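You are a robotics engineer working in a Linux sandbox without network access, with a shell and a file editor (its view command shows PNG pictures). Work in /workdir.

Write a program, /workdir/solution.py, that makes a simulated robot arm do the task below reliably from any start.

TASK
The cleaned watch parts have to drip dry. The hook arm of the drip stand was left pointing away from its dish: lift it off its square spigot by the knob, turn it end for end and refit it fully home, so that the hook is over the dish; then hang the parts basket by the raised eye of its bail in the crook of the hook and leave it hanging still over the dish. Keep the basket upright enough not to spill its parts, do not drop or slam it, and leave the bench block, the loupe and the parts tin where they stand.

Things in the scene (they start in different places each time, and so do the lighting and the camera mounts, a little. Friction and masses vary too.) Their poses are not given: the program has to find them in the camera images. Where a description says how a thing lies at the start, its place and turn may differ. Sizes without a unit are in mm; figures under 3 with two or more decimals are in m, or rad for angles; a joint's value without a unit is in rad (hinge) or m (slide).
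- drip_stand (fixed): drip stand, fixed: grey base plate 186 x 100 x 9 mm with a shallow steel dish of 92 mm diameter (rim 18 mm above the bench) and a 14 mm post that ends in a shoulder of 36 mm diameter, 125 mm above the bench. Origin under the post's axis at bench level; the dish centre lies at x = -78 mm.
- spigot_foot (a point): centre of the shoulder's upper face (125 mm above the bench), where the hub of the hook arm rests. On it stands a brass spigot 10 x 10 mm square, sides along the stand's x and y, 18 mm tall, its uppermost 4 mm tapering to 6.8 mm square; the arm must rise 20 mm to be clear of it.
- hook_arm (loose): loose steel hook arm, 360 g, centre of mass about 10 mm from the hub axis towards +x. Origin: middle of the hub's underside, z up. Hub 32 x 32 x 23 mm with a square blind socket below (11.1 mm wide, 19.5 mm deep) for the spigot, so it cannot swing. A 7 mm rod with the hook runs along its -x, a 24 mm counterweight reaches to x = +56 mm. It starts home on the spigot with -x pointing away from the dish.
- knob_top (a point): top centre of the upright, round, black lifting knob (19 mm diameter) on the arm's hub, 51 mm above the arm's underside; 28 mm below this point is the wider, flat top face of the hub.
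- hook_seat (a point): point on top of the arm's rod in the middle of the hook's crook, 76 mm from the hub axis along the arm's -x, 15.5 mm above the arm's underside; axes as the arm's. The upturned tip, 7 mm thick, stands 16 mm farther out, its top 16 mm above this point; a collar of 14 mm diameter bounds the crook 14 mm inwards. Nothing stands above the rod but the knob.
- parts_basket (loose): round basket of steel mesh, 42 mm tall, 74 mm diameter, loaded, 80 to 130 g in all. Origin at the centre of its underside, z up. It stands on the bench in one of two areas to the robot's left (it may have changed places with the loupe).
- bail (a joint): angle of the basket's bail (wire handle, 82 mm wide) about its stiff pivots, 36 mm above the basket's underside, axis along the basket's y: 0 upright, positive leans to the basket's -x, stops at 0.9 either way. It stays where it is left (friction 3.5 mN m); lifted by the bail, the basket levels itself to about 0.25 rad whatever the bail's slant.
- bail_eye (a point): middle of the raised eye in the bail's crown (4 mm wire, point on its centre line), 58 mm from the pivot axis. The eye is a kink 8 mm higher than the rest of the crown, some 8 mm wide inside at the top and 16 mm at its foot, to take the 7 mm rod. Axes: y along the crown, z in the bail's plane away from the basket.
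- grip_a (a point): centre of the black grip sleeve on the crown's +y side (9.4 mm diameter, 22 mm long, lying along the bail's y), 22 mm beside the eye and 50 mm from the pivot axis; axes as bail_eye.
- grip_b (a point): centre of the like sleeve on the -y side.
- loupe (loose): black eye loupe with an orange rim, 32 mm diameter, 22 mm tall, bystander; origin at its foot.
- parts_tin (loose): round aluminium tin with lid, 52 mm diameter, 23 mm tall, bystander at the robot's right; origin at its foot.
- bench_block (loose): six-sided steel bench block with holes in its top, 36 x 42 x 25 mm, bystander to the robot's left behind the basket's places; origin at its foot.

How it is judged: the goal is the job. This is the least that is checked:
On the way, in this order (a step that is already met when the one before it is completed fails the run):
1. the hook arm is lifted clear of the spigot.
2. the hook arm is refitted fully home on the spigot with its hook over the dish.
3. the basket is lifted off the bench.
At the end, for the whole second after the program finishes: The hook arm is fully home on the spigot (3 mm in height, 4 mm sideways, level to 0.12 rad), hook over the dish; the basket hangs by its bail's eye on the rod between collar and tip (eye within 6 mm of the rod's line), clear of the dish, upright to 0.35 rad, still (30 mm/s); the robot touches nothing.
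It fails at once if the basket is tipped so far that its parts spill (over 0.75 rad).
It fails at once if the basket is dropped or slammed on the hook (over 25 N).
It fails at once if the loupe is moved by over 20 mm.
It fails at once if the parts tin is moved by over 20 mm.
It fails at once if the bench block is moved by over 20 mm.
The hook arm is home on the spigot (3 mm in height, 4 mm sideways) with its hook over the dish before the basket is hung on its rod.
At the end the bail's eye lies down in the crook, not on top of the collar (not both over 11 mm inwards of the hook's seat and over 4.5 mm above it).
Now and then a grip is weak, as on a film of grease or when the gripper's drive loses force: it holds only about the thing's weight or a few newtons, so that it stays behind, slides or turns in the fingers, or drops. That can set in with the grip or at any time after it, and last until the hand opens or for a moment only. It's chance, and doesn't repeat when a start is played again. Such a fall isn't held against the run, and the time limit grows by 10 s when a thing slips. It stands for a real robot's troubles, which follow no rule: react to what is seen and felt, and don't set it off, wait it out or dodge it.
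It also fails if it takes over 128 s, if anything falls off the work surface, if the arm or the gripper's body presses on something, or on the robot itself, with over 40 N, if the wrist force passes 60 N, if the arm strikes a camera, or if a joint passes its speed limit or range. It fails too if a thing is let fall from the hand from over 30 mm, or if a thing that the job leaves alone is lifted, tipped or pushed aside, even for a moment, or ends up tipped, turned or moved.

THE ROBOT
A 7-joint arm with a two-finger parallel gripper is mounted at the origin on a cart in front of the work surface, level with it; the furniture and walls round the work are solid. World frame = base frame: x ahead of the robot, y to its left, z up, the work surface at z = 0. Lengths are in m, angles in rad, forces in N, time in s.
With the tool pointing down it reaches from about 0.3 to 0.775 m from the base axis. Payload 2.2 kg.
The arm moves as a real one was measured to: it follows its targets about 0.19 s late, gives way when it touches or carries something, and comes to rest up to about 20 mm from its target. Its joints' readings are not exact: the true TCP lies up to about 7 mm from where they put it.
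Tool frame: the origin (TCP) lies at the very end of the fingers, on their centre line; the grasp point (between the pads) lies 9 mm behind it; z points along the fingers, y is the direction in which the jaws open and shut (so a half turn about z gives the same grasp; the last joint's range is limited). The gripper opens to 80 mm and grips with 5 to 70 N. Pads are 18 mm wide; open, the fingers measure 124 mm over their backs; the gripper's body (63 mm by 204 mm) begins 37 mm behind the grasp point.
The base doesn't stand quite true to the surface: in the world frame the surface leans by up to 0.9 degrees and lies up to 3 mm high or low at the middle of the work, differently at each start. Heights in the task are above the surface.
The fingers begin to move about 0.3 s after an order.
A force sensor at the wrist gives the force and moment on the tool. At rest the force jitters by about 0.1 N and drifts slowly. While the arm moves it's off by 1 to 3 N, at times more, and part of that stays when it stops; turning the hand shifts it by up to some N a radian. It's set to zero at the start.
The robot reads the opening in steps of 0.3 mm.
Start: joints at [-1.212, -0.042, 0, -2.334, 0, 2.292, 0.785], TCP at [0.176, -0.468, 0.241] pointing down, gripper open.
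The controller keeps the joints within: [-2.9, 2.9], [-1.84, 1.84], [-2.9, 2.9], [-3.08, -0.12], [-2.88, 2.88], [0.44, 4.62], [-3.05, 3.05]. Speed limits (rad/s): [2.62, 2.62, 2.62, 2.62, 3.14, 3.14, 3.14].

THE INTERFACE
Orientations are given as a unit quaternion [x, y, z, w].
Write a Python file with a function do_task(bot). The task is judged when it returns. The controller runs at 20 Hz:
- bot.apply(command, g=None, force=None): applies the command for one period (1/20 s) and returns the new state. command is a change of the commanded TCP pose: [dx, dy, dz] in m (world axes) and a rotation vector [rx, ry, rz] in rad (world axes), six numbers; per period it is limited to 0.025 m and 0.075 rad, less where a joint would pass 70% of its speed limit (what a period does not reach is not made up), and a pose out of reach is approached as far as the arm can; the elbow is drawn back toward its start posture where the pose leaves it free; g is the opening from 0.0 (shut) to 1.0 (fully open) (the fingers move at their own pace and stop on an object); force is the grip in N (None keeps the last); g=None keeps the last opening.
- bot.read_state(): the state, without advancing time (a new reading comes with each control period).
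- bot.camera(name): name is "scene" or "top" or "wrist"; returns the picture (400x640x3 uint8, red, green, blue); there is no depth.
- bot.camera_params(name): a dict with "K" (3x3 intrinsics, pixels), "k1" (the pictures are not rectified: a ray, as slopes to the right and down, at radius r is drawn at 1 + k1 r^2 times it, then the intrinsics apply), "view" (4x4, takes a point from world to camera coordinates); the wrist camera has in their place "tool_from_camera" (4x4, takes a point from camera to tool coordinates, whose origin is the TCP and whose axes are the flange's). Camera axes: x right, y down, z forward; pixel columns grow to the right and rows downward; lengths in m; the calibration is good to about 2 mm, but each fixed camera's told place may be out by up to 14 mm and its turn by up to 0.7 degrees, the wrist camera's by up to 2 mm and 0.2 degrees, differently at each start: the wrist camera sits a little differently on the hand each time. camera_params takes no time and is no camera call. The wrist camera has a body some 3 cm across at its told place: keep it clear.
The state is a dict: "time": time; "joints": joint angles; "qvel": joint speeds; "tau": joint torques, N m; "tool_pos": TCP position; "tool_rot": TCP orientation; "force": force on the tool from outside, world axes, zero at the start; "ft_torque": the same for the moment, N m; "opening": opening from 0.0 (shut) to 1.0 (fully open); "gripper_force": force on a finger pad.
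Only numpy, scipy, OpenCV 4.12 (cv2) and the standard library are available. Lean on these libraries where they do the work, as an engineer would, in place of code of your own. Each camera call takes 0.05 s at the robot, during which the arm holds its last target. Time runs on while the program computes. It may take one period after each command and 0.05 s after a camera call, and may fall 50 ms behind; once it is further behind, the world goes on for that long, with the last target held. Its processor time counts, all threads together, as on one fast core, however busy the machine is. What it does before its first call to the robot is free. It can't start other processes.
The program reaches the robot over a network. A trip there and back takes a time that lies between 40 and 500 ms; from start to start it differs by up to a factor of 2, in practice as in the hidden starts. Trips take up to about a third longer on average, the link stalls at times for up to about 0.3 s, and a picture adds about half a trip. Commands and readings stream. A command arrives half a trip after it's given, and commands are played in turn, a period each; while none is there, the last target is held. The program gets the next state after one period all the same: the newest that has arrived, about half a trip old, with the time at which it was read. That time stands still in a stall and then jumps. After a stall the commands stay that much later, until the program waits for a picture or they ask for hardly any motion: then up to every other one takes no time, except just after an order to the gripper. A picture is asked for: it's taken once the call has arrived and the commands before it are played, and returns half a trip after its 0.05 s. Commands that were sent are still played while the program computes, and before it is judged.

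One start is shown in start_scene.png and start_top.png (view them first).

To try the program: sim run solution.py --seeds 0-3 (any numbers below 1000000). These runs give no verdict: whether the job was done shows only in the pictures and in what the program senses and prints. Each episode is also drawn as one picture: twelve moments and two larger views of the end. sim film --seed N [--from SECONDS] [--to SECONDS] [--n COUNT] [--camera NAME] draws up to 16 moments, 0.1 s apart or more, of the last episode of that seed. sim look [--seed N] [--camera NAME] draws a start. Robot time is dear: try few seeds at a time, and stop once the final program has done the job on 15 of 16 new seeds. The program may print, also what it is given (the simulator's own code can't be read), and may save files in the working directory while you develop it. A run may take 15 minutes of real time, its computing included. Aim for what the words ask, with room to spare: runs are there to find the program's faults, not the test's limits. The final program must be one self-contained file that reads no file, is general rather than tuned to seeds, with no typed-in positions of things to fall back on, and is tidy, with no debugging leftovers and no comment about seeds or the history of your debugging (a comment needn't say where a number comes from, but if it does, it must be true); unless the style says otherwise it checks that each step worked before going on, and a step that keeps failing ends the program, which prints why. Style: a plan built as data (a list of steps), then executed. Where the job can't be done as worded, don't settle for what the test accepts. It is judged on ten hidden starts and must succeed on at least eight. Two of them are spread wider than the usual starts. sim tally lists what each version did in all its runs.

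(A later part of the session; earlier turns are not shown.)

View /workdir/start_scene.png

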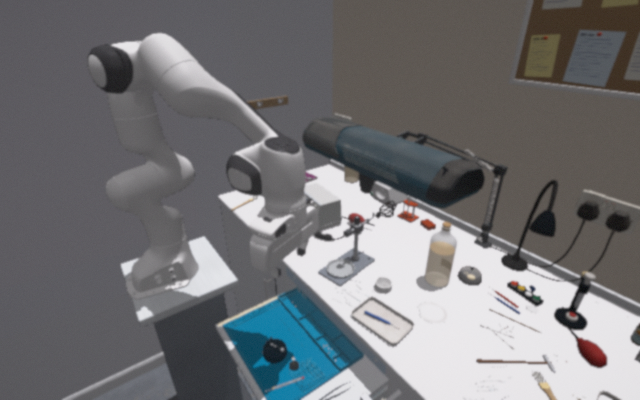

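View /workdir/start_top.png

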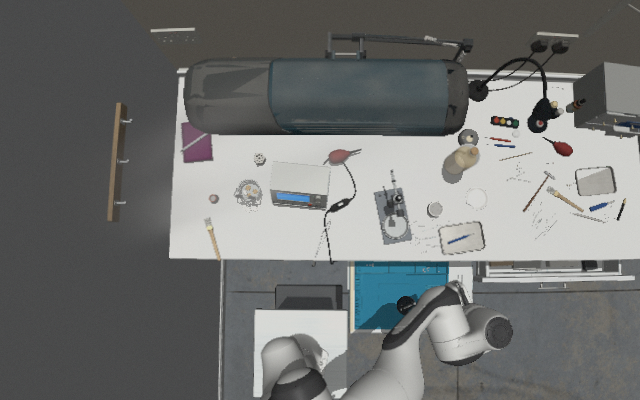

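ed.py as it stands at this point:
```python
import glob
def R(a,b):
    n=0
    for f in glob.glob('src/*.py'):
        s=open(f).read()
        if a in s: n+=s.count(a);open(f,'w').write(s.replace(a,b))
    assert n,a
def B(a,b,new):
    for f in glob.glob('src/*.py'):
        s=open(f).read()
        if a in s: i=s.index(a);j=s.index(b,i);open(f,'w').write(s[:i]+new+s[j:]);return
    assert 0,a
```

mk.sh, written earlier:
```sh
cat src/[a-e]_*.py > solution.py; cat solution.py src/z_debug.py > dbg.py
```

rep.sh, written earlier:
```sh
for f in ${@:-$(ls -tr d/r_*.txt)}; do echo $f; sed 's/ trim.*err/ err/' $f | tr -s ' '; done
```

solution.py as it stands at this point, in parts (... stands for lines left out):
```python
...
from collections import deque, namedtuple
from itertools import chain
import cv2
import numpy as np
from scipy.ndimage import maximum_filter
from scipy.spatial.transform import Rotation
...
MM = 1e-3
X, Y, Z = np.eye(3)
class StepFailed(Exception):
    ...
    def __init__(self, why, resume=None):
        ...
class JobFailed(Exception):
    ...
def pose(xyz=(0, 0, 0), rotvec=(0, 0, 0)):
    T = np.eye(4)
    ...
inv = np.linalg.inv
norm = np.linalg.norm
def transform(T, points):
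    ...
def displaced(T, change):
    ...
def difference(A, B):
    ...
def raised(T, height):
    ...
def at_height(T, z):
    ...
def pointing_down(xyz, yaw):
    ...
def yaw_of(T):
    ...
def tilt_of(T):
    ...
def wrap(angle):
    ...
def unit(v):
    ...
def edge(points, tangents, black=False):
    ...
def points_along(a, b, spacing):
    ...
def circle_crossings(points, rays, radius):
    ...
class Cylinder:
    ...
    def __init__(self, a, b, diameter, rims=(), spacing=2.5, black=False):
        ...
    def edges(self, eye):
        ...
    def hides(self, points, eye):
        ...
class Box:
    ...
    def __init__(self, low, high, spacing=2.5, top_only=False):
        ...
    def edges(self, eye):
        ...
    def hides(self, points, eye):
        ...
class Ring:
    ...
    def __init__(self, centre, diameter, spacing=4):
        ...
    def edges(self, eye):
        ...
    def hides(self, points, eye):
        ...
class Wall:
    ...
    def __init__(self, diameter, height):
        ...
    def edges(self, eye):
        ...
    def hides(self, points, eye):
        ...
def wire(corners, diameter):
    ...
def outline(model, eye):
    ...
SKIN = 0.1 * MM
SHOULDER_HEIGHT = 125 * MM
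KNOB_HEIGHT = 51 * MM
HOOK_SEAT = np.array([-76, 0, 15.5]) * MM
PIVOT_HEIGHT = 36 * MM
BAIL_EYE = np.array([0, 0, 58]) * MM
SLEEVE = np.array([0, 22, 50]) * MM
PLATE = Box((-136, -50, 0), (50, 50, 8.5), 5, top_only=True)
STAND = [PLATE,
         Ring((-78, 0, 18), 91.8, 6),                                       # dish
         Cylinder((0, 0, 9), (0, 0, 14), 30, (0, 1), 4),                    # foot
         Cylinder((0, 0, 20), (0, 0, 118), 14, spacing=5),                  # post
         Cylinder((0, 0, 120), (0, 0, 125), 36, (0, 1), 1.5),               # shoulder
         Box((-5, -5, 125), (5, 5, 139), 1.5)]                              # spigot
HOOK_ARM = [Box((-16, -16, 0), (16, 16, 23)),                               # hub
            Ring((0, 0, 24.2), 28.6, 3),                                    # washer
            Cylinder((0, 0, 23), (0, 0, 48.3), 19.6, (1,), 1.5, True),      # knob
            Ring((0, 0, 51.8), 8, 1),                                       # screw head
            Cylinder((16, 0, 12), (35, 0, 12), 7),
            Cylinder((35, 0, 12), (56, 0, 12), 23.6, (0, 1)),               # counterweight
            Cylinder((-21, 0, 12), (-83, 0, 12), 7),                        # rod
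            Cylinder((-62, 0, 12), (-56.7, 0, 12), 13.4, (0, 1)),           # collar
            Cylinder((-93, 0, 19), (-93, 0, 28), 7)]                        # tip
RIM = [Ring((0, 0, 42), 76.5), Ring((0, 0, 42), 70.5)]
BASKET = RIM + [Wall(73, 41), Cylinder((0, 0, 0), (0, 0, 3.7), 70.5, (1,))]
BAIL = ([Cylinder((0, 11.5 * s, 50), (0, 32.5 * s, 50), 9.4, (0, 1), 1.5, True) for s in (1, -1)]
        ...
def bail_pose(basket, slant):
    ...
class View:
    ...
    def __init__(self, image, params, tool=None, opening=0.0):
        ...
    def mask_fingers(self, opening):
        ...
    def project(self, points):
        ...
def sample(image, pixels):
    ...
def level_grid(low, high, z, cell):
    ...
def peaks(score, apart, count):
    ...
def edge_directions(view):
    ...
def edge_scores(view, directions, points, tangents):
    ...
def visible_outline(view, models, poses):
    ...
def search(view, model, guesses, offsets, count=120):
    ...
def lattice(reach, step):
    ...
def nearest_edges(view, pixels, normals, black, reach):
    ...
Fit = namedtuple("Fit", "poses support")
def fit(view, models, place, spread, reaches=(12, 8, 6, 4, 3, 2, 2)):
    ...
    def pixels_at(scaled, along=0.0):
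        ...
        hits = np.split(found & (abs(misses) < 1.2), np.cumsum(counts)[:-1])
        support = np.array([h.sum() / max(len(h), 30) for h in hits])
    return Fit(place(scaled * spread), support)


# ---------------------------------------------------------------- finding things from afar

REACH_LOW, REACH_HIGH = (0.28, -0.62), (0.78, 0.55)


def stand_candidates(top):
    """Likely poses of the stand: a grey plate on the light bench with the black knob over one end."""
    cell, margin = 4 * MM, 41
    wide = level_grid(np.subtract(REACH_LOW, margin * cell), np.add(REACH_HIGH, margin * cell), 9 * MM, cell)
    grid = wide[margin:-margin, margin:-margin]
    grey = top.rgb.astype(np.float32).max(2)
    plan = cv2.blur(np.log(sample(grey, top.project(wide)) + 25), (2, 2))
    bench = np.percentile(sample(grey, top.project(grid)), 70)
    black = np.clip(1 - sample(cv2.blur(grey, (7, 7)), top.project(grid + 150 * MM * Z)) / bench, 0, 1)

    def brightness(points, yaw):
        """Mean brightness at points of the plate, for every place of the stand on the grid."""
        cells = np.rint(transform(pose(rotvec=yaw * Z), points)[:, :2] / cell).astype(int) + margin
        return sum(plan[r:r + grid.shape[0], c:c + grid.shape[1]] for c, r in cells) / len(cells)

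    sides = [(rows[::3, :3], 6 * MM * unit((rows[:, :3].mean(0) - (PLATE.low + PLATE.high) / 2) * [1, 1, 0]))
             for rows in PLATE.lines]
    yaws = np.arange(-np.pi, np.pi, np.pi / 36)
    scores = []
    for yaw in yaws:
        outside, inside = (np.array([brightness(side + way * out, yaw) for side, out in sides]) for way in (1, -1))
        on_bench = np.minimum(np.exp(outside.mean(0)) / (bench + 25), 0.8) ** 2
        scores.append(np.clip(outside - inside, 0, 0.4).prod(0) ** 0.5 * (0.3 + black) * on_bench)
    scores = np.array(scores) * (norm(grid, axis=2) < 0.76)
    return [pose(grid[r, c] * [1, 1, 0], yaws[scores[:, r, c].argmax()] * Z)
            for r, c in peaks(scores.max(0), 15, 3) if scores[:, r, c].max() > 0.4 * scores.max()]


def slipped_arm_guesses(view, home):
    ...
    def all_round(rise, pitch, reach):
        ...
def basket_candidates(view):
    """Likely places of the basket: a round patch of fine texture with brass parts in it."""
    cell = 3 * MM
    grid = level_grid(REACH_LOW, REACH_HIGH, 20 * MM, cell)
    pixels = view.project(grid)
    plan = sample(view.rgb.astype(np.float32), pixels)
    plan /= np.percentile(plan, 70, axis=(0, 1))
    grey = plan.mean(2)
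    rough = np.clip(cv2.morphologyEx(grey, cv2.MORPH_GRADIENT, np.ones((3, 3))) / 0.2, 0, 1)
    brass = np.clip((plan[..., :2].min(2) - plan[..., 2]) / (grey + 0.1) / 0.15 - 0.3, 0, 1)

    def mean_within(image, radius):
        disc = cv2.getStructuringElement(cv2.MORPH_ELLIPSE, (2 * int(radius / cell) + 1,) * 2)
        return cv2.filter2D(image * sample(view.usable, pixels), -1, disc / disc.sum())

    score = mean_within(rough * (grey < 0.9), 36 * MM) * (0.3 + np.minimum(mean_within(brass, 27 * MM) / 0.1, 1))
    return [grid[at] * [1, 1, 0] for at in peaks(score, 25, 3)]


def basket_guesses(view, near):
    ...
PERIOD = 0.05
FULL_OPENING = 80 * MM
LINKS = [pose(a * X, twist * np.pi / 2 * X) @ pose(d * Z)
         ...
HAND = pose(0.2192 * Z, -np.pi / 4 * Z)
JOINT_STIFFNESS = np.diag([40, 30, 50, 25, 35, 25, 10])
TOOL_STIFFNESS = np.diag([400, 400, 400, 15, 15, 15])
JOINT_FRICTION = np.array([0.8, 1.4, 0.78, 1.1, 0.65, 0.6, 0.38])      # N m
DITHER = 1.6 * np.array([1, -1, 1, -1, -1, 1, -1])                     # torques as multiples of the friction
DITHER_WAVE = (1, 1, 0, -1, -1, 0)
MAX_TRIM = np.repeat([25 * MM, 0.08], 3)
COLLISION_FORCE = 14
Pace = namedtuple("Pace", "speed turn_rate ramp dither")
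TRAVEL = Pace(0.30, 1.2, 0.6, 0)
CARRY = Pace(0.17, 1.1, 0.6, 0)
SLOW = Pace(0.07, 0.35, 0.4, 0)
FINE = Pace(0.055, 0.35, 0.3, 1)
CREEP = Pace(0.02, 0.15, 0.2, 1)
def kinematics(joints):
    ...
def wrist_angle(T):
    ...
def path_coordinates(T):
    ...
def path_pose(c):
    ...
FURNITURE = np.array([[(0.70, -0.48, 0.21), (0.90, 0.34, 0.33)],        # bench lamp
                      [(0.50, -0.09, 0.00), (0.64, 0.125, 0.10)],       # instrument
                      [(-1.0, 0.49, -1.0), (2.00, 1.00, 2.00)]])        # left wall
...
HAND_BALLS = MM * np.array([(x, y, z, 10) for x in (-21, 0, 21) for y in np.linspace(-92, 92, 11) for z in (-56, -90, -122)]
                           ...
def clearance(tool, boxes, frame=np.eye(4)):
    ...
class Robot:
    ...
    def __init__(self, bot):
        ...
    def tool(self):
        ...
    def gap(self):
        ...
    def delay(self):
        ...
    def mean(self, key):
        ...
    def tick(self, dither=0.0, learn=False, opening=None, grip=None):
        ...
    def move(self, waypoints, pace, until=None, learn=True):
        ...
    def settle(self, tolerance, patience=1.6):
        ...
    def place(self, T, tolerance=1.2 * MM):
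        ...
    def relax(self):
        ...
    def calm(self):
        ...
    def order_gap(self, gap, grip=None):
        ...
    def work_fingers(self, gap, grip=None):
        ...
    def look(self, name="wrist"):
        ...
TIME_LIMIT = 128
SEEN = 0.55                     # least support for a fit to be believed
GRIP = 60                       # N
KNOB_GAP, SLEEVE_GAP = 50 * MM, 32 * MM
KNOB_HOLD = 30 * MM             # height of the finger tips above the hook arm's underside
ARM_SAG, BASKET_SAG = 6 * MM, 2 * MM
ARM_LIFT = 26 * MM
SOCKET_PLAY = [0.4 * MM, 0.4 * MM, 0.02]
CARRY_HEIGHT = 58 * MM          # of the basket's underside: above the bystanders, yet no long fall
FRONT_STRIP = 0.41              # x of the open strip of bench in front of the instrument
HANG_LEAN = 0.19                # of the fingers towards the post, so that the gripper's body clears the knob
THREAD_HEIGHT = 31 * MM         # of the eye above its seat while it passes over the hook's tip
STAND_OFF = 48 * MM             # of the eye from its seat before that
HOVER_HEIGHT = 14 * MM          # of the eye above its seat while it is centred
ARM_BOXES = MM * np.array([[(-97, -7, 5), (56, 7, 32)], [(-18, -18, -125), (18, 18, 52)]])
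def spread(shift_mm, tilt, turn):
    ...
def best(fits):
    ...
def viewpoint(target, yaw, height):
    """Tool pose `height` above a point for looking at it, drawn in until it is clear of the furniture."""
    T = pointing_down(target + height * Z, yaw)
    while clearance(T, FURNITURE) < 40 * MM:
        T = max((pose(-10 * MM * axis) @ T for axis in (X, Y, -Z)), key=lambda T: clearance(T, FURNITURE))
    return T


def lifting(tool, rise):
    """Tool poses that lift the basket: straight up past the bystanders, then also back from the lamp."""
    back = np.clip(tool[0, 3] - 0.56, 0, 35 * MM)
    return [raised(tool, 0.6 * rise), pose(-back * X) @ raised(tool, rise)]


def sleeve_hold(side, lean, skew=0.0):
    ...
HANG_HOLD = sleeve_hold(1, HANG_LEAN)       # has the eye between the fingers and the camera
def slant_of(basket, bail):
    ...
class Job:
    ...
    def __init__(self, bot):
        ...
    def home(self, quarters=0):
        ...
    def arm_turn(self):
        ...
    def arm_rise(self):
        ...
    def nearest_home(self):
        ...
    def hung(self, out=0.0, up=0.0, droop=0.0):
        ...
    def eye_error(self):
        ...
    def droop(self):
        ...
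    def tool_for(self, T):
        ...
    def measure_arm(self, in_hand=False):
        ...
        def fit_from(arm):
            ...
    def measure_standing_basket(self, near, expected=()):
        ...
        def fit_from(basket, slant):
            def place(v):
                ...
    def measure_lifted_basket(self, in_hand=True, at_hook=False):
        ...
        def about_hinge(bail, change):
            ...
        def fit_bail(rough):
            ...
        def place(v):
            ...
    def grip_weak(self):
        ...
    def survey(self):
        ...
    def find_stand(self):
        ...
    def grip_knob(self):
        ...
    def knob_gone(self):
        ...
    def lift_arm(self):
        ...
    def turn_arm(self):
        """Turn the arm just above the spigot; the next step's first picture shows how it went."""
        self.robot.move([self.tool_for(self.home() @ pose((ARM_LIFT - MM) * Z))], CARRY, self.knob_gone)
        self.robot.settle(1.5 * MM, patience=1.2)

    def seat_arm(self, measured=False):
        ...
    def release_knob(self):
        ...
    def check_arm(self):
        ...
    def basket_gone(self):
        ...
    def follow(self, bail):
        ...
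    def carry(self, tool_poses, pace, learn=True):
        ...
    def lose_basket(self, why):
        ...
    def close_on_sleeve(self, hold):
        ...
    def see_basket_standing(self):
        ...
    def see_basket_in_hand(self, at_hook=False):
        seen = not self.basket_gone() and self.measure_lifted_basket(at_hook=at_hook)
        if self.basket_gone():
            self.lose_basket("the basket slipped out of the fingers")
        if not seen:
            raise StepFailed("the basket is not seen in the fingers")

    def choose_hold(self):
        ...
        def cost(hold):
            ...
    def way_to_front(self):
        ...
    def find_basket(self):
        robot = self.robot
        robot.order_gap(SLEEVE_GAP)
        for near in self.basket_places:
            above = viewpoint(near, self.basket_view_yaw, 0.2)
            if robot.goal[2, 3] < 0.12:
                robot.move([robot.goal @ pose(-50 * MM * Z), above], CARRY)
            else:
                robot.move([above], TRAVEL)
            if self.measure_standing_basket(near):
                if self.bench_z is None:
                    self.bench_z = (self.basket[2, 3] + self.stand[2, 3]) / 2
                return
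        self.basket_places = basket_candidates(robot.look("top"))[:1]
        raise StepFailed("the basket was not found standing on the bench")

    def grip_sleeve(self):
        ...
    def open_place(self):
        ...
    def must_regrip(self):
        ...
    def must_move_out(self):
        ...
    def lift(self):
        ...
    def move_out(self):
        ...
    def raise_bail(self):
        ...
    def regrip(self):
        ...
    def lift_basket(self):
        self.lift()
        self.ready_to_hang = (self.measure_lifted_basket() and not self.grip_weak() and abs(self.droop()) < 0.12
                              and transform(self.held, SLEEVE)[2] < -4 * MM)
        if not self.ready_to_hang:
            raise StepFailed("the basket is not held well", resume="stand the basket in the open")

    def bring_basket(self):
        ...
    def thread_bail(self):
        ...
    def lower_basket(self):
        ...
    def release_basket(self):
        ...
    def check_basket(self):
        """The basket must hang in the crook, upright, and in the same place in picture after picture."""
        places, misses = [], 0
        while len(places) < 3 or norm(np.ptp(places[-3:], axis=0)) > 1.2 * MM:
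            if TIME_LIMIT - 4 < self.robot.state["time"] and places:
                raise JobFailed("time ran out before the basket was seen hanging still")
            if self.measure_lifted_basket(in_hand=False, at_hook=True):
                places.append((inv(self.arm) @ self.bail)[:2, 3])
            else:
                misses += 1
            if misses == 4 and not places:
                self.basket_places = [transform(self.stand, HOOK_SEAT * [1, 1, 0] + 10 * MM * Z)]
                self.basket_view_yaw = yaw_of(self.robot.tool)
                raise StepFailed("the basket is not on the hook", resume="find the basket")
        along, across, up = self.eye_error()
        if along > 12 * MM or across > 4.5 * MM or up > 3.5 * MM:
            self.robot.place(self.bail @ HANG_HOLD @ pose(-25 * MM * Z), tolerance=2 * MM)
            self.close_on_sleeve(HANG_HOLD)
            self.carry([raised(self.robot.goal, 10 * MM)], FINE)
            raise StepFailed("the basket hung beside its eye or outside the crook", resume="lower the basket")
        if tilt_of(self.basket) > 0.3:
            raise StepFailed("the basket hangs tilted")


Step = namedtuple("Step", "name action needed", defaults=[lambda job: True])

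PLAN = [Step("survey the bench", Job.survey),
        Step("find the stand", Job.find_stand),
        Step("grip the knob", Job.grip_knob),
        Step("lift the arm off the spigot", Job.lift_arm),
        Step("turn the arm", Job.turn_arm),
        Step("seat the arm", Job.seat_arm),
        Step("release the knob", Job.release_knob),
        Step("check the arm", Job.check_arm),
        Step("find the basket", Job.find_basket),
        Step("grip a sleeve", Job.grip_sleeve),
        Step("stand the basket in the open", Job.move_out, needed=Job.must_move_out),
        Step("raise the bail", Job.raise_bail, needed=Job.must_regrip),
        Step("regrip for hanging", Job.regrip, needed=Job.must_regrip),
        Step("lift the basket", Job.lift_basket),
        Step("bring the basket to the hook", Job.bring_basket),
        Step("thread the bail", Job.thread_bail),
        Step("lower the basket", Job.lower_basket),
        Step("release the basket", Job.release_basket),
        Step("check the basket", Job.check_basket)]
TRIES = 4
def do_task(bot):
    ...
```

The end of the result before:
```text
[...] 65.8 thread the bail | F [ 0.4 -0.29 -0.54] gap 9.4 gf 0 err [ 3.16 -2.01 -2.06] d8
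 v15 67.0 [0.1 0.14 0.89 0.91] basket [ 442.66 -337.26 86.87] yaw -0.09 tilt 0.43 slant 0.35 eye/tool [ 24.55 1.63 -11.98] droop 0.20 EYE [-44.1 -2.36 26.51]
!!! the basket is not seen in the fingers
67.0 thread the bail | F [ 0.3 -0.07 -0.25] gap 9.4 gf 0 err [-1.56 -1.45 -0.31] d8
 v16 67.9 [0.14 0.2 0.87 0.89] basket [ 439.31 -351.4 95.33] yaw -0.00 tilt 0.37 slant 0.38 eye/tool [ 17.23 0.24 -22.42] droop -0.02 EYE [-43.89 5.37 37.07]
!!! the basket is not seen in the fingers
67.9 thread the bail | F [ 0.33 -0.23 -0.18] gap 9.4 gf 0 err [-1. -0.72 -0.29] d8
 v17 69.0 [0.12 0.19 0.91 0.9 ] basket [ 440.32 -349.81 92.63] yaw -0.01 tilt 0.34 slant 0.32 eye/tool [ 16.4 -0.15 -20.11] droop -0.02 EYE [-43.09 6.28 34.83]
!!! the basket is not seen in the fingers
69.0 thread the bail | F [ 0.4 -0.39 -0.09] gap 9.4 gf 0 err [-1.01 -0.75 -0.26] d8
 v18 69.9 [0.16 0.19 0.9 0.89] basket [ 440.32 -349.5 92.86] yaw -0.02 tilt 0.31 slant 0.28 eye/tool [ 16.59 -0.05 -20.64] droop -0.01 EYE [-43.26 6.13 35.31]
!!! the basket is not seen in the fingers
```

```bash
cd /workdir; sim film --seed 100 --from 13.7 --to 16.7 --n 12 --camera wrist; sim film --seed 101 --from 15.6 --to 18.2 --n 12 --camera wrist; python3 -c "
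exec(open('dev.py').read())
for k,a,b in ((48130,13.6,17),(38999,15.5,18)):
  for g,tr,s in [t for t in log(k)['ticks'] if a<t[2]['time']<b][::3]: print('%.2f'%s['time'],(difference(tool(s),g)*1e3).round(1),s['force'].round(1),s['ft_torque'].round(2),'%.1f %.0f'%(s['opening']*80,s['gripper_force']))
"; ls -t pics | head -2
```

```text
picture: /workdir/pics/part_5_100.png
picture: /workdir/pics/part_6_101.png
13.62 [  -0.2   -0.4   -1.3   -4.3    6.9 -464.4] [-0.5  0.2 -3.4] [ 0.01 -0.07 -0.02] 17.7 60
13.73 [  -0.3   -0.7   -1.2   -6.4    6.6 -600.1] [-0.4  0.2 -3.2] [ 0.01 -0.06 -0.02] 17.7 60
13.92 [  -0.1   -0.7   -1.1   -7.6    7.1 -637.1] [-0.9  0.5 -4.1] [-0.   -0.07 -0.  ] 17.7 60
14.08 [   0.4   -0.    -1.    -5.1    6.7 -633.9] [-0.3  0.4 -3.2] [ 0.   -0.   -0.01] 18.5 5
14.21 [   0.5   -0.2   -0.8   -2.7    5.6 -664.3] [-0.  -0.4 -3.8] [ 0.02 -0.05 -0.  ] 18.8 5
14.38 [   0.4   -0.4   -0.6    1.     4.  -647.5] [ 0.1  0.6 -3.3] [ 0.01 -0.04  0.  ] 18.8 5
14.53 [   0.5   -0.5   -0.3    3.6    2.2 -670.1] [-0.3 -0.7 -3.4] [ 0.01 -0.03 -0.01] 18.8 5
14.65 [   0.8   -0.3   -0.     5.7    0.3 -717.4] [-0.  -0.4 -0.2] [-0.    0.   -0.01] 19.1 1
14.83 [   1.5   -0.4    2.2    9.2   -5.5 -685.1] [0.1 0.2 1.6] [ 0.01  0.01 -0.01] 19.1 0
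14.97 [   1.9   -0.5    3.4   11.8   -9.2 -695.1] [-0.8  0.8 -0.2] [0.01 0.01 0.01] 19.1 0
15.12 [   2.1   -0.5    3.8   14.   -11.1 -704.5] [ 0.2  0.2 -0. ] [ 0.02  0.02 -0.  ] 19.1 0
15.28 [   2.2   -0.5    4.1   16.3  -12.9 -695.4] [ 0.7 -0.2 -0.4] [ 0.01  0.03 -0.  ] 19.1 0
15.38 [   2.3   -0.7    4.4   18.4  -14.  -741.2] [ 0.9  0.2 -0.2] [0.01 0.03 0.01] 19.1 0
15.57 [   2.6   -0.6    4.8   20.6  -15.2 -695.5] [1.  0.3 0.1] [0.01 0.04 0.  ] 19.1 0
15.73 [   2.8   -0.6    5.1   22.5  -15.5 -686.4] [0.7 0.8 0.6] [0.01 0.04 0.01] 19.1 0
15.88 [   2.9   -0.7    5.4   24.4  -15.3 -693.2] [0.7 1.3 0.2] [-0.    0.04  0.01] 19.1 0
16.02 [   3.1   -0.7    5.8   25.5  -14.7 -659.3] [ 1.6  0.5 -0. ] [0.01 0.05 0.  ] 19.1 0
16.18 [   3.3   -0.5    6.    25.1  -14.1 -557. ] [ 0.7  1.5 -0.1] [0.01 0.05 0.01] 19.1 0
16.32 [   3.5   -0.2    6.2   23.8  -13.7 -403. ] [0.5 1.  0.2] [0.   0.05 0.01] 19.1 0
16.46 [   3.7   -0.     6.4   22.5  -13.3 -260.3] [0.8 1.4 0.3] [0.01 0.06 0.02] 19.1 0
16.62 [   3.9    0.2    6.5   21.4  -12.7 -116.2] [0.8 2.  0.3] [0.01 0.06 0.01] 19.1 0
16.76 [  3.9   0.2   6.5  20.9 -12.3 -52.5] [ 0.2  1.1 -0.1] [0.   0.07 0.03] 19.1 0
16.90 [  3.9   0.2   6.5  20.8 -12.2 -27.5] [0.2 1.4 0.1] [-0.    0.07  0.02] 19.1 0
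15.56 [   0.8    1.7   -0.5  -11.   -14.9 -579.6] [-0.2  0.4 -3.6] [ 0.07 -0.01 -0.  ] 17.7 60
15.71 [   0.7    1.5   -0.3   -6.   -21.5 -588.8] [ 0.3 -0.2 -3.8] [ 0.06  0.02 -0.02] 17.7 60
15.86 [   0.6    1.1   -0.    -0.4  -28.5 -592.1] [-0.7 -0.9 -3.5] [ 0.01  0.03 -0.06] 18.2 5
15.98 [   0.3    1.5    0.     4.4  -32.4 -620.7] [-1.  -0.8 -3.3] [ 0.03  0.03 -0.03] 18.8 5
16.16 [  -0.4    2.5   -0.     8.2  -32.6 -593.5] [-1.4 -0.4 -2.6] [ 0.03  0.09 -0.04] 18.8 1
16.31 [   0.8    1.8    2.6    9.7  -37.5 -593.6] [-0.1  0.4  0.7] [ 0.02  0.05 -0.03] 19.6 0
16.45 [   1.5    1.5    4.8   12.6  -39.2 -602.8] [-1.5 -0.5  0.8] [ 0.02  0.05 -0.04] 19.6 0
16.59 [   1.3    1.7    5.5   15.7  -38.6 -611.9] [-1.2 -0.5  0. ] [ 0.04  0.06 -0.05] 19.6 0
16.73 [   1.     2.     5.7   19.   -37.2 -630.3] [-0.7 -1.3 -0.4] [ 0.03  0.06 -0.06] 19.6 0
16.90 [   0.8    2.2    6.1   20.9  -34.6 -602.8] [-0.7 -0.7 -0.7] [ 0.04  0.06 -0.06] 8.8 0
17.06 [   0.8    2.2    6.5   16.3  -32.  -428.8] [-0.9 -1.1 -0.2] [ 0.06  0.06 -0.07] 0.6 0
17.20 [   0.9    2.1    6.9   12.1  -29.7 -273.2] [-0.2 -1.1  0.5] [ 0.05  0.07 -0.06] 0.6 0
17.34 [   1.     2.     7.3    8.   -26.9 -117.9] [-0.6 -1.9  0.2] [ 0.07  0.06 -0.04] 0.6 0
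17.50 [  0.3   2.    7.1   8.1 -15.9 -42. ] [-0.8 -0.8 -0.3] [ 0.11  0.12 -0.06] 0.6 0
17.63 [  0.6   0.6   6.1   9.9  -9.9 -22.7] [-0.5 -2.  -0.1] [-0.03  0.07 -0.05] 0.6 0
17.81 [  0.2   1.4   5.3  11.1  -5.4 -10.9] [-0.3 -0.6  0.2] [ 0.13  0.05 -0.06] 0.6 0
17.93 [ -0.7  -1.8   4.3  11.6  -2.5 -12. ] [-1.1 -2.5 -0.2] [-0.02  0.08 -0.08] 0.6 0
part_6_101.png
part_5_100.png
```

View /workdir/pics/part_5_100.png

View /workdir/pics/part_6_101.png

View /workdir/pics/film_45_105.png

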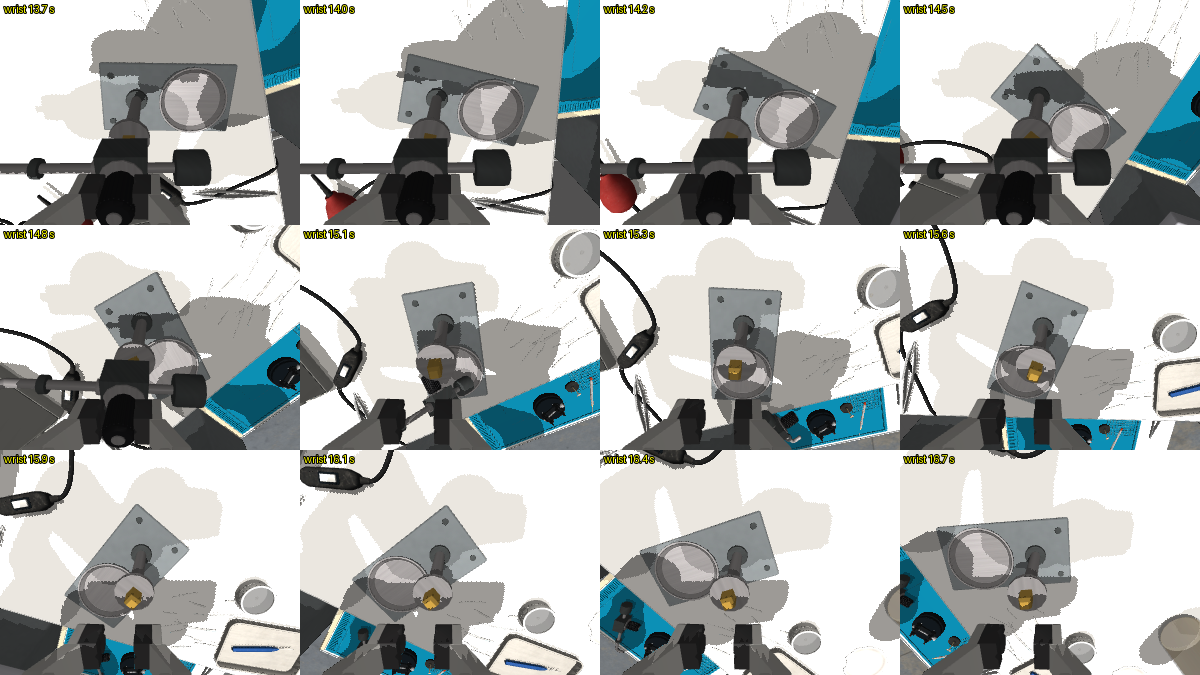

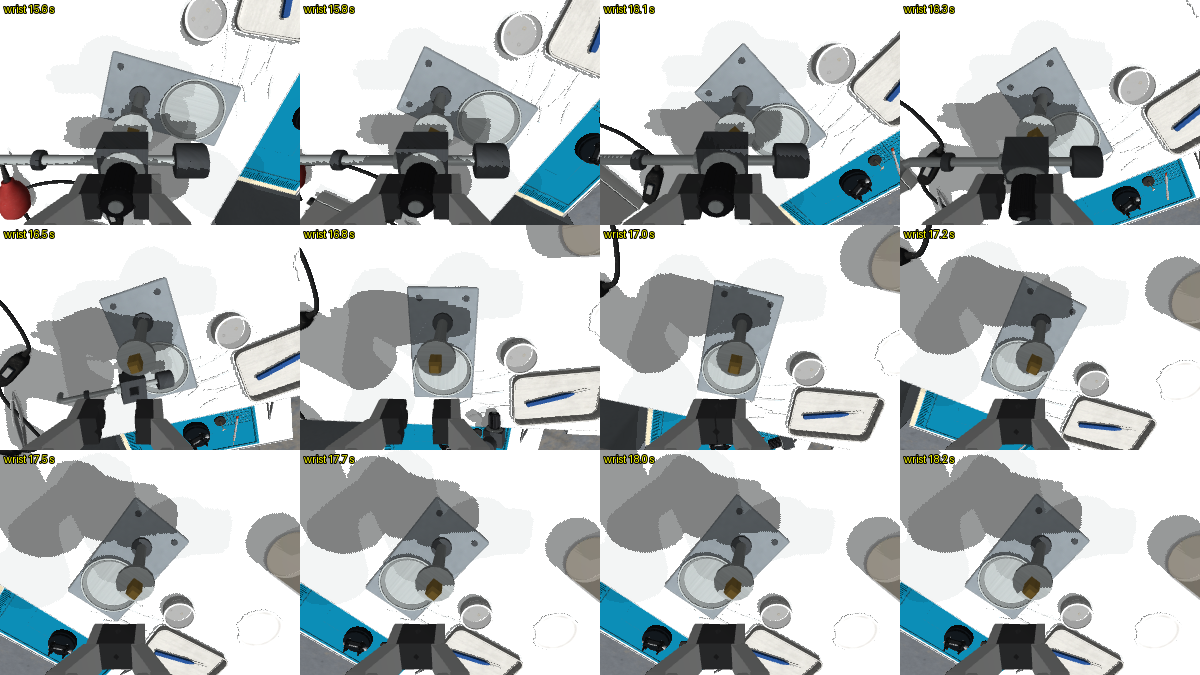

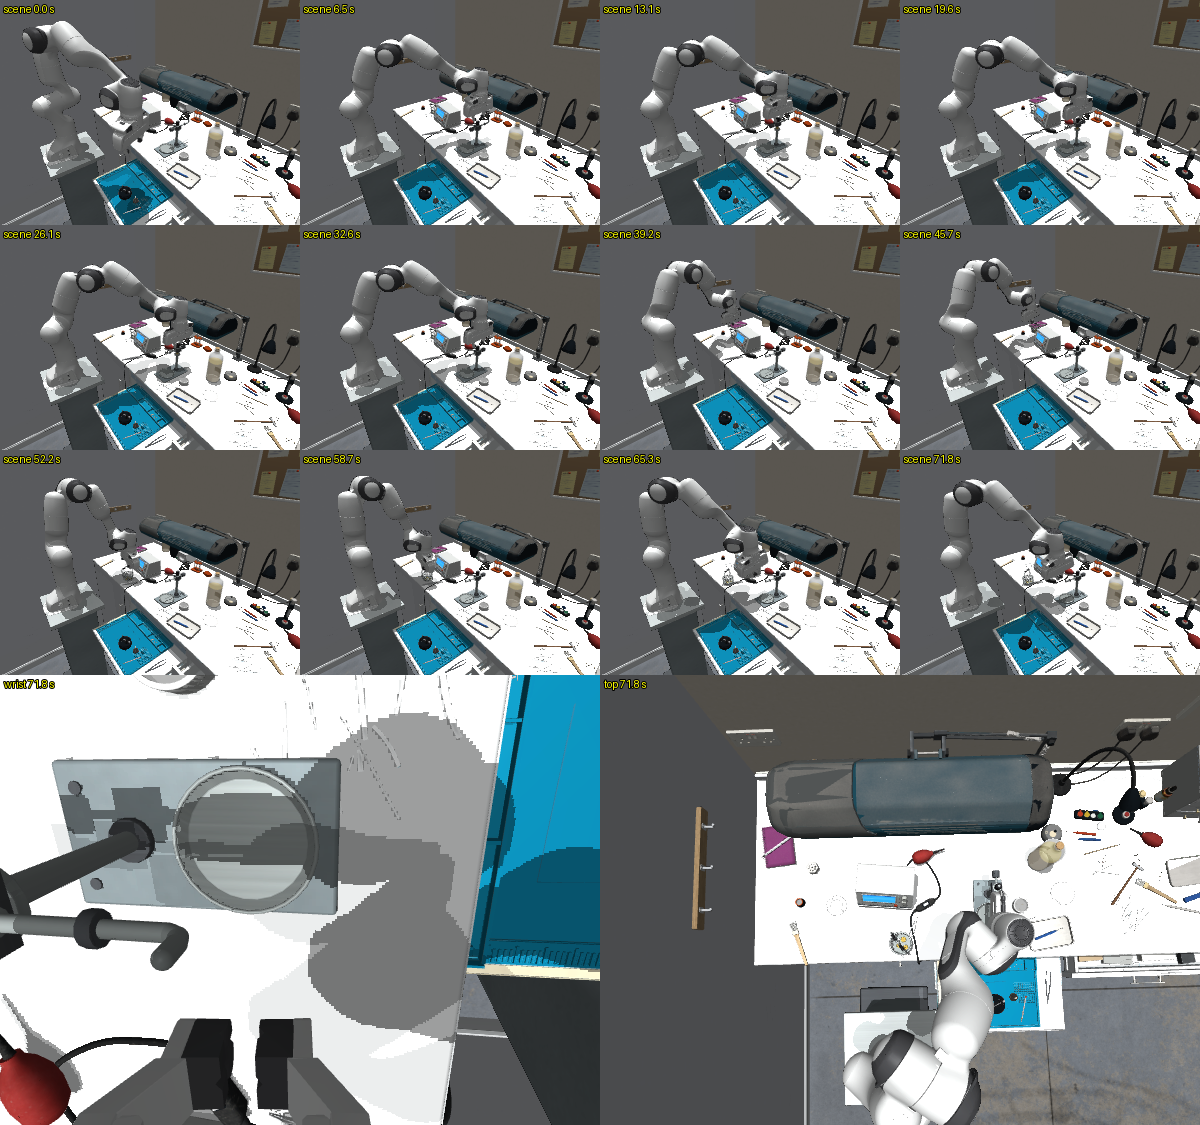

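```bash
cd /workdir; cat > e2.py <<'E'
from ed import *
R('''        """Turn the arm just above the spigot; the next step's first picture shows how it went."""
        self.robot.move([self.tool_for(self.home() @ pose((ARM_LIFT - MM) * Z))], CARRY, self.knob_gone)
''','''        """Turn the arm about its socket, just above the spigot; the next step's first picture shows how it went."""
        lifted = self.home() @ pose((ARM_LIFT - MM) * Z)
        turn = wrist_angle(self.tool_for(lifted)) - wrist_angle(self.robot.goal)
        path = [lifted @ pose(rotvec=angle * Z) for angle in np.linspace(turn, 0, 7)[1:]]
        self.robot.move([self.tool_for(T) for T in path], CARRY, self.knob_gone)
''')
R('''drawn in until it is clear of the furniture."""
    T = pointing_down(target + height * Z, yaw)
''','''drawn into reach and clear of the furniture."""
    T = pointing_down(target * min(1, (REACH - 0.05) / norm(target)) + height * Z, yaw)
''')
R('''REACH_LOW, REACH_HIGH = (0.28''','''REACH = 0.76
REACH_LOW, REACH_HIGH = (0.28''')
R("(norm(grid, axis=2) < 0.76)","(norm(grid, axis=2) < REACH)")
R("for at in peaks(score, 25, 3)]","for at in peaks(score * (norm(grid, axis=2) < REACH + 0.04), 25, 3)]")
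R('''        self.basket_places = basket_candidates(robot.look("top"))[:1]
''','''        out_of_the_way = (FRONT_STRIP, np.copysign(0.3, -self.basket_places[0][1]), 0.25)
        robot.move([pointing_down(out_of_the_way, 0)], TRAVEL)
        self.basket_places = basket_candidates(robot.look("top"))[:1]
''')
R('''        if self.basket_gone():
            self.lose_basket("the basket slipped out of the fingers")
        if not seen:''','''        if self.basket_gone() or not seen and self.robot.mean("gripper_force") < 0.2:
            self.lose_basket("the basket slipped out of the fingers")
        if not seen:''')
E
python3 e2.py; sh mk.sh; rm -f d/r_*; cp dbg.py flt.py; cat >> flt.py <<E
FAULT={48130:('lift the basket',0,0.7,8),38999:('bring the basket',0,20,1.2),34173:('bring the basket',1.2,0.8,8),55007:('stand the basket',2.2,20,1.25)}
E
sim run flt.py --seeds 100,101,102,105 | cut -c1-200; for k in 48130 38999 34173 55007; do sh rep.sh d/r_$k.txt | grep -A1 'seat the arm' | tail -1; sh rep.sh d/r_$k.txt | sed -n '/raise the b/,/release the b/p' | cut -c1-175;echo; done
```

```text
seed 100: ran (87.26 s, 3.77 s of it while the program computed)
  peaks (forces smoothed over 0.04 s; joint_speed as a share of its limit): {'wrist_N': 5.83, 'joint_speed': 0.4}
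  printed:
    id 48130
    FAULT 55.4667
    58.2 s, lift the basket: the basket slipped out of the fingers
    Done: the hook arm is turned and the basket hangs over the dish.
       v19 85.6 [0.76 0.91 0.85 0.9 ] basket [ 436.33 -276.68   52.18] yaw -0.36 tilt 0.10 slant 0.09 eye/tool [24.17 -5.28 28.2 ] droop 0.01 EYE [ 2.49 -1.15 -0.46]
seed 101: ran (104.03 s, 4.43 s of it while the program computed)
  peaks (forces smoothed over 0.04 s; joint_speed as a share of its limit): {'wrist_N': 5.02, 'joint_speed': 0.35}
  printed:
    id 38999
    FAULT 56.7167
    81.6 s, lower the basket: the basket slipped out of the fingers
    92.3 s, check the basket: the basket hung beside its eye or outside the crook
    Done: the hook arm is turned and the basket hangs over the dish.
       v27 102.4 [0.88 0.91 0.91 0.93] basket [ 449.89 -368.08   50.93] yaw 0.02 tilt 0.05 slant -0.05 eye/tool [22.55 -2.06 29.78] droop -0.03 EYE [-0.33  1.06 -0.53]
seed 102: ran (114.31 s, 5.15 s of it while the program computed)
  peaks (forces smoothed over 0.04 s; joint_speed as a share of its limit): {'wrist_N': 5.17, 'joint_speed': 0.35}
  printed:
    id 34173
    FAULT 59.1167
    61.8 s, bring the basket to the hook: the basket slipped out of the fingers
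    67.8 s, find the basket: the basket was not found standing on the bench
    Done: the hook arm is turned and the basket hangs over the dish.
       v26 112.6 [0.58 0.84 0.84 0.87] basket [ 457.73 -287.18   46.12] yaw -0.18 tilt 0.11 slant 0.12 eye/tool [22.7  -2.76 28.11] droop -0.00 EYE [ 0.91  0.23 -0.57]
seed 105: ran (112.19 s, 4.6 s of it while the program computed)
  peaks (forces smoothed over 0.04 s; joint_speed as a share of its limit): {'wrist_N': 5.89, 'joint_speed': 0.47}
  printed:
    id 55007
    12.3 s, grip the knob: the fingers did not close firmly on the knob
    FAULT 48.5417
    59.6 s, regrip for hanging: the basket was lost from sight
    65.5 s, find the basket: the basket was not found standing on the bench
    Done: the hook arm is turned and the basket hangs over the dish.
       v25 110.5 [0.76 0.97 0.88 0.89] basket [ 466.84 -361.33   55.3 ] yaw -0.02 tilt 0.12 slant -0.11 eye/tool [23.15 -1.62 28.86] droop -0.06 EYE [-0.04  1.79 -0.47]
seed 100 drawn, picture: /workdir/pics/film_49_100.png
seed 101 drawn, picture: /workdir/pics/film_49_101.png
seed 102 drawn, picture: /workdir/pics/film_49_102.png
seed 105 drawn, picture: /workdir/pics/film_49_105.png
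4 run
 v4 18.7 [0.94 0.92] arm [-0.91 3.32 21.64] yaw 0.003 tilt 0.012 held [-3.11 -0.18 29.06] stand [ 501.01 -305.65 2.44] -0.37
46.1 raise the bail | F [ 0.4 0.7 -1.08] gap 8.0 gf 60 err [ 3.77 -1.37 -5.13] d9
48.4 regrip for hanging | F [ 0.39 0.64 -0.94] gap 8.0 gf 60 err [ 4.62 1.12 -2.62] d9
 v10 52.6 [0.86 0.84] basket [405.11 0.19 2.13] yaw 1.59 tilt 0.02 slant 0.01 eye/tool [ 16.69 -3.64 -15.26] droop -0.01
55.5 lift the basket | F [0.42 0.75 0.15] gap 8.0 gf 60 err [ 0.36 -0.46 -0.25] d9
!!! the basket slipped out of the fingers
58.2 find the basket | F [0.61 0.8 0.15] gap 31.5 gf 0 err [-4.54 0.79 0.63] d9
 v11 60.3 [0.87 0.89] basket [406.96 0.31 3.94] yaw 1.59 tilt 0.02 slant 0.02 eye/tool [ -9.78 7.03 104.42] droop -0.00
60.3 grip a sleeve | F [1.22 1.2 0.68] gap 32.0 gf 0 err [-1.6 -3.17 0.96] d9
 v12 63.3 [0.94 0.92] basket [404.74 1.61 1.69] yaw 1.59 tilt 0.01 slant 0.02 eye/tool [21.9 -2.38 22.52] droop -0.00
66.6 lift the basket | F [ 0.44 0.88 -0.56] gap 8.0 gf 60 err [-1.16 -1.29 -0.15] d9
 v13 69.1 [0.89 0.85] basket [411.07 1.01 60.23] yaw 1.61 tilt 0.02 slant 0.04 eye/tool [ 21.85 -1.39 -16.65] droop 0.00
69.1 bring the basket to the hook | F [ 0.52 0.9 -0.99] gap 8.0 gf 60 err [-6.28 -0.81 1.89] d9
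72.3 thread the bail | F [-0.75 -0.11 -0.99] gap 8.0 gf 60 err [ 4.67 -5.82 -1.48] d9
 v14 73.8 [0.88 0.93 0.82 0.86] basket [ 386.97 -260.16 80.76] yaw -0.36 tilt 0.03 slant 0.03 eye/tool [ 22.05 -1.36 -16.78] droop 0.01 EYE [-47.45 -1.62 28.26]
76.0 lower the basket | F [-0.5 -0.07 -1.08] gap 8.0 gf 60 err [ 0.88 -1.09 -2.27] d9
 v15 77.3 [0.82 0.92 0.82 0.88] basket [ 433.72 -275.28 64.79] yaw -0.37 tilt 0.02 slant 0.02 eye/tool [ 21.99 -1.36 -16.7 ] droop 0.01 EYE [ 2.07 -0.09 12.55]
 v16 80.3 [0.76 0.91 0.8 0.83] basket [ 432.52 -275.99 51.4 ] yaw -0.37 tilt 0.02 slant -0.02 eye/tool [ 22.02 -1.32 -16.83] droop 0.00 EYE [ 3.24 -0.64 -1.23]
80.3 release the basket | F [-0.4 0.04 -0.23] gap 8.0 gf 60 err [-2.22 0.87 -0.56] d9

 v4 18.6 [0.92 0.91] arm [-0.83 2.73 23.16] yaw 0.002 tilt 0.009 held [ 0.48 0.32 28.91] stand [ 530.44 -366.3 3.21] 0.03
46.3 raise the bail | F [-0.77 -0.88 -1.18] gap 8.0 gf 60 err [ 0.71 0.6 -3.1 ] d8
48.4 regrip for hanging | F [-1.01 -1.08 -1.04] gap 8.0 gf 60 err [ 3.08 2.11 -1.21] d8
 v11 51.8 [0.9 0.92] basket [408.69 0.32 -1.88] yaw 1.62 tilt 0.03 slant 0.02 eye/tool [ 18.5 -3.27 -12.16] droop -0.02
54.2 lift the basket | F [-1.04 -0.83 0.42] gap 8.0 gf 60 err [ 0.2 -0.6 -0.14] d8
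 v12 56.7 [0.87 0.89] basket [413.79 0.37 58.4 ] yaw 1.63 tilt 0.04 slant 0.00 eye/tool [ 22.21 -0.88 -16.25] droop 0.00
56.7 bring the basket to the hook | F [-1.01 -0.75 -0.99] gap 8.0 gf 60 err [-4.65 0.69 1.76] d8
59.9 thread the bail | F [-0.13 -0.07 -0.86] gap 9.1 gf 1 err [ 4.72 -2.23 -0.11] d8
 v13 61.2 [0.76 0.91 0.92 0.88] basket [ 404.53 -337.26 73.82] yaw 0.08 tilt 0.32 slant -0.04 eye/tool [23.22 -0.58 -5.87] droop 0.31 EYE [-46.05 -1.73 18.24]
63.7 lower the basket | F [-0.28 0.43 -1.07] gap 9.1 gf 1 err [ 1.71 -0.5 0.08] d8
 v14 64.7 [0.78 0.92 0.89 0.9 ] basket [ 449.66 -337.34 68.86] yaw 0.05 tilt 0.33 slant -0.09 eye/tool [23.66 -0.11 -5.63] droop 0.32 EYE [ 0.62 -2.21 12.87]
 v15 67.1 [0.73 0.87 0.91 0.91] basket [ 449.33 -333.55 69.07] yaw 0.03 tilt 0.32 slant -0.02 eye/tool [23.23 -0.37 -4.45] droop 0.32 EYE [ 0.03 0.65 13.14]
 v16 71.7 [0.62 0.9 0.81 0.86] basket [ 466.69 -360.9 51.65] yaw 0.02 tilt 0.39 slant 0.36 eye/tool [22.65 -0.04 -1.88] droop 0.35 EYE [-0.28 -2.16 -1.84]
 v17 78.3 [0.71 0.84 0.69 0.83] basket [ 445.37 -369.45 48.22] yaw -0.01 tilt 0.20 slant -0.20 eye/tool [22.78 0.54 1.25] droop 0.29 EYE [ 0.51 -1.26 -3.17]
!!! the basket slipped out of the fingers
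81.6 release the basket | F [-0.11 0.63 0.06] gap 0.6 gf 0 err [ 0.58 -1.61 -0.11] d8

 v4 17.7 [0.86 0.93] arm [-0.83 1.99 22.01] yaw 0.004 tilt 0.015 held [-2.54 -0.23 28.98] stand [ 528.84 -298.88 -3.54] -0.18
47.1 raise the bail | F [-0.48 0.03 -0.94] gap 8.0 gf 60 err [ 2.23 -0.95 -3.37] d8
49.2 regrip for hanging | F [-0.04 -0.34 -0.88] gap 8.0 gf 60 err [ 3.07 1.93 -1.54] d8
 v12 52.7 [0.84 0.92] basket [406.48 0.24 -1.21] yaw 1.60 tilt 0.02 slant 0.04 eye/tool [ 16.95 -2.84 -15.2 ] droop -0.02
55.5 lift the basket | F [-0.31 -0.16 -0.23] gap 8.0 gf 60 err [-0.25 0.17 -0.18] d8
 v13 57.9 [0.75 0.94] basket [411.83 -1.26 57.14] yaw 1.61 tilt 0.05 slant -0.02 eye/tool [ 22.57 -1.25 -16.17] droop 0.01
57.9 bring the basket to the hook | F [-0.4 0.1 -0.74] gap 8.0 gf 60 err [-5.09 0.79 1.24] d8
!!! the basket slipped out of the fingers
61.8 find the basket | F [-0.19 0.08 -0.12] gap 31.5 gf 0 err [ 4.9 -3.98 -1.75] d8
 v14 63.8 [0.39 0.29] basket [ 440.06 -287.7 4.04] yaw 3.08 tilt 0.00 slant -0.43 eye/tool [ 10.75 -61.85 106.17] droop -0.04
!!! the basket was not found standing on the bench
67.8 find the basket | F [-0.41 0.52 -0.05] gap 32.0 gf 0 err [ 1.27 -0.8 0.97] d8
 v16 71.1 [0.71 0.93] basket [ 363.03 -154.31 -3.79] yaw 2.35 tilt 0.02 slant -0.18 eye/tool [ 23.87 -4.79 112.18] droop 0.09
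71.1 grip a sleeve | F [-0.44 -0.38 -0.34] gap 32.0 gf 0 err [ 6.17 -2.96 -1.49] d8
 v17 75.0 [0.67 0.91] basket [ 363.45 -152.4 -2.72] yaw 2.35 tilt 0.01 slant -0.19 eye/tool [22.38 1.53 16.63] droop 0.01
78.6 stand the basket in the open | F [-0.34 0.3 -0.35] gap 8.0 gf 60 err [-1.63 1.04 0.72] d8
85.4 raise the bail | F [-0.32 -0.38 -0.84] gap 8.0 gf 60 err [ 0.86 1.36 -2.1 ] d8
86.9 regrip for hanging | F [-0.37 0.1 -0.06] gap 8.0 gf 60 err [-0.65 4.24 1.44] d8
 v18 89.9 [0.83 0.94] basket [411.26 -5.89 -1.05] yaw 1.56 tilt 0.02 slant 0.04 eye/tool [ 21.24 1.53 -16.19] droop -0.02
92.5 lift the basket | F [-0.39 0.1 -0.57] gap 8.0 gf 60 err [ 0.14 -0.15 -0.26] d8
 v19 94.8 [0.87 0.91] basket [417.6 -7.41 56.69] yaw 1.57 tilt 0.03 slant 0.03 eye/tool [ 23.14 -1.47 -15.57] droop 0.00
94.8 bring the basket to the hook | F [-0.29 0.05 -0.54] gap 8.0 gf 60 err [-5.05 1.11 1.16] d8
97.8 thread the bail | F [-0.38 -0.11 -0.83] gap 8.0 gf 60 err [ 5.41 -4.53 -1.75] d8
 v20 99.0 [0.68 0.87 0.85 0.81] basket [ 406.48 -275.89 74.36] yaw -0.18 tilt 0.01 slant 0.02 eye/tool [ 23.19 -1.47 -15.52] droop -0.00 EYE [-48.18 2.63 28.09]
101.3 lower the basket | F [-0.21 -0.12 -0.54] gap 8.0 gf 60 err [ 1.6 0.02 -1.87] d8
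 v21 102.5 [0.6 0.92 0.8 0.85] basket [ 456.49 -286.28 58.62] yaw -0.18 tilt 0.00 slant 0.00 eye/tool [ 23.2 -1.47 -15.47] droop 0.00 EYE [ 1.52 -3.23 12.43]
 v22 104.8 [0.6 0.8 0.8 0.85] basket [ 456.81 -285.13 59.46] yaw -0.17 tilt 0.05 slant 0.06 eye/tool [ 22.94 -1.54 -14.88] droop -0.01 EYE [ 1.02 0.84 13.38]
 v23 107.9 [0.63 0.87 0.76 0.79] basket [ 457.36 -285.48 45.83] yaw -0.18 tilt 0.04 slant 0.03 eye/tool [ 23.18 -1.42 -15.55] droop -0.00 EYE [ 0.99 -0.17 -0.49]
107.9 release the basket | F [-0.3 -0.03 -0.46] gap 8.0 gf 60 err [-1.06 0.85 -0.69] d8

 v5 25.6 [0.93 0.92] arm [-4.4 2.07 21.5 ] yaw 0.003 tilt 0.005 held [-0.78 1.62 29.67] stand [ 548.87 -359.27 5.62] -0.02
53.8 raise the bail | F [-1.18 -0.41 -0.06] gap 9.4 gf 0 err [ 0.74 -0.81 -4.34] d7
56.0 regrip for hanging | F [-0.86 -1.2 -0.36] gap 9.4 gf 0 err [ 2.69 1.34 -3.36] d7
 v12 59.6 [0.1 0.12] basket [421.94 -33.59 6.58] yaw 1.71 tilt 0.00 slant -0.77 eye/tool [ 40.58 74.22 -15.26] droop 0.10
!!! the basket was lost from sight
59.6 find the basket | F [-1.06 -0.67 -0.31] gap 32.0 gf 0 err [ 0.14 -0.73 -0.26] d7
 v13 62.5 [0.15 0.36] basket [408.05 -37.15 -0.86] yaw 1.15 tilt 0.01 slant -0.36 eye/tool [-13.39 58.81 113.81] droop -0.13
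!!! the basket was not found standing on the bench
65.5 find the basket | F [-0.71 -0.73 -0.3 ] gap 32.0 gf 0 err [ 1.54 -1.5 0.79] d7
 v15 68.7 [0.85 0.99] basket [455.85 149.14 5.85] yaw 0.42 tilt 0.01 slant -0.46 eye/tool [-28.16 37.94 107.94] droop -0.42
68.7 grip a sleeve | F [-0.74 0.21 -0.42] gap 32.0 gf 0 err [ 5.11 1.27 -1.47] d7
 v16 72.4 [0.87 0.89] basket [451.85 150.34 5.7 ] yaw 0.42 tilt 0.01 slant -0.45 eye/tool [19.56 5.25 22.33] droop -0.00
75.5 stand the basket in the open | F [ 0.26 0.11 -0.21] gap 8.0 gf 60 err [-1.79 -1.15 0.75] d7
81.2 raise the bail | F [-0.75 -0.33 -1.36] gap 8.0 gf 60 err [ 2.47 -2.75 -1.97] d7
83.4 regrip for hanging | F [-0.81 0.18 -1.77] gap 8.0 gf 60 err [ 3.32 -2.51 -0.97] d7
 v17 87.7 [0.9 0.95] basket [406.9 -1.36 4.77] yaw 1.55 tilt 0.01 slant -0.05 eye/tool [ 18.74 1.95 -16.04] droop -0.00
90.5 lift the basket | F [-0.6 -0.79 -0.48] gap 8.0 gf 60 err [ 0.83 0.26 -0.36] d7
 v18 92.8 [0.87 0.94] basket [412.38 -2.16 61.82] yaw 1.57 tilt 0.02 slant -0.11 eye/tool [ 22.62 1.15 -16.28] droop 0.00
92.8 bring the basket to the hook | F [-0.71 -0.71 -1.2 ] gap 8.0 gf 60 err [-4.74 1.69 2.24] d7
95.9 thread the bail | F [ 0.63 -0.29 -1.87] gap 8.0 gf 60 err [ 4.18 -1.4 0.76] d7
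 v19 97.3 [0.9 0.96 0.91 0.83] basket [ 422.26 -353.8 84.77] yaw -0.01 tilt 0.09 slant -0.08 eye/tool [ 22.61 1.16 -16.13] droop 0.00 EYE [-44.28 1.19 29.16]
99.3 lower the basket | F [ 0.22 0.1 -1.56] gap 8.0 gf 60 err [ 2.3 -1.87 -2.64] d7
 v20 100.6 [0.88 0.91 0.88 0.91] basket [ 469.56 -356.74 68.35] yaw -0.02 tilt 0.06 slant -0.06 eye/tool [ 22.65 1.17 -16.12] droop 0.00 EYE [ 0.59 -3.1 12.82]
 v21 102.8 [0.53 0.92 0.87 0.94] basket [ 464.71 -354.58 69.9 ] yaw -0.01 tilt 0.17 slant -0.15 eye/tool [ 22.72 1.14 -16.19] droop -0.00 EYE [ 1.06 1.24 14.06]
 v22 105.8 [0.84 0.89 0.87 0.84] basket [ 470.56 -355.5 54.7 ] yaw -0.01 tilt 0.02 slant -0.04 eye/tool [ 22.63 1.15 -16.2 ] droop 0.00 EYE [ 0.36 1.84 -0.79]
105.8 release the basket | F [ 0.45 -0.16 -0.89] gap 8.0 gf 60 err [-0.06 -0.13 -0.79] d7
```

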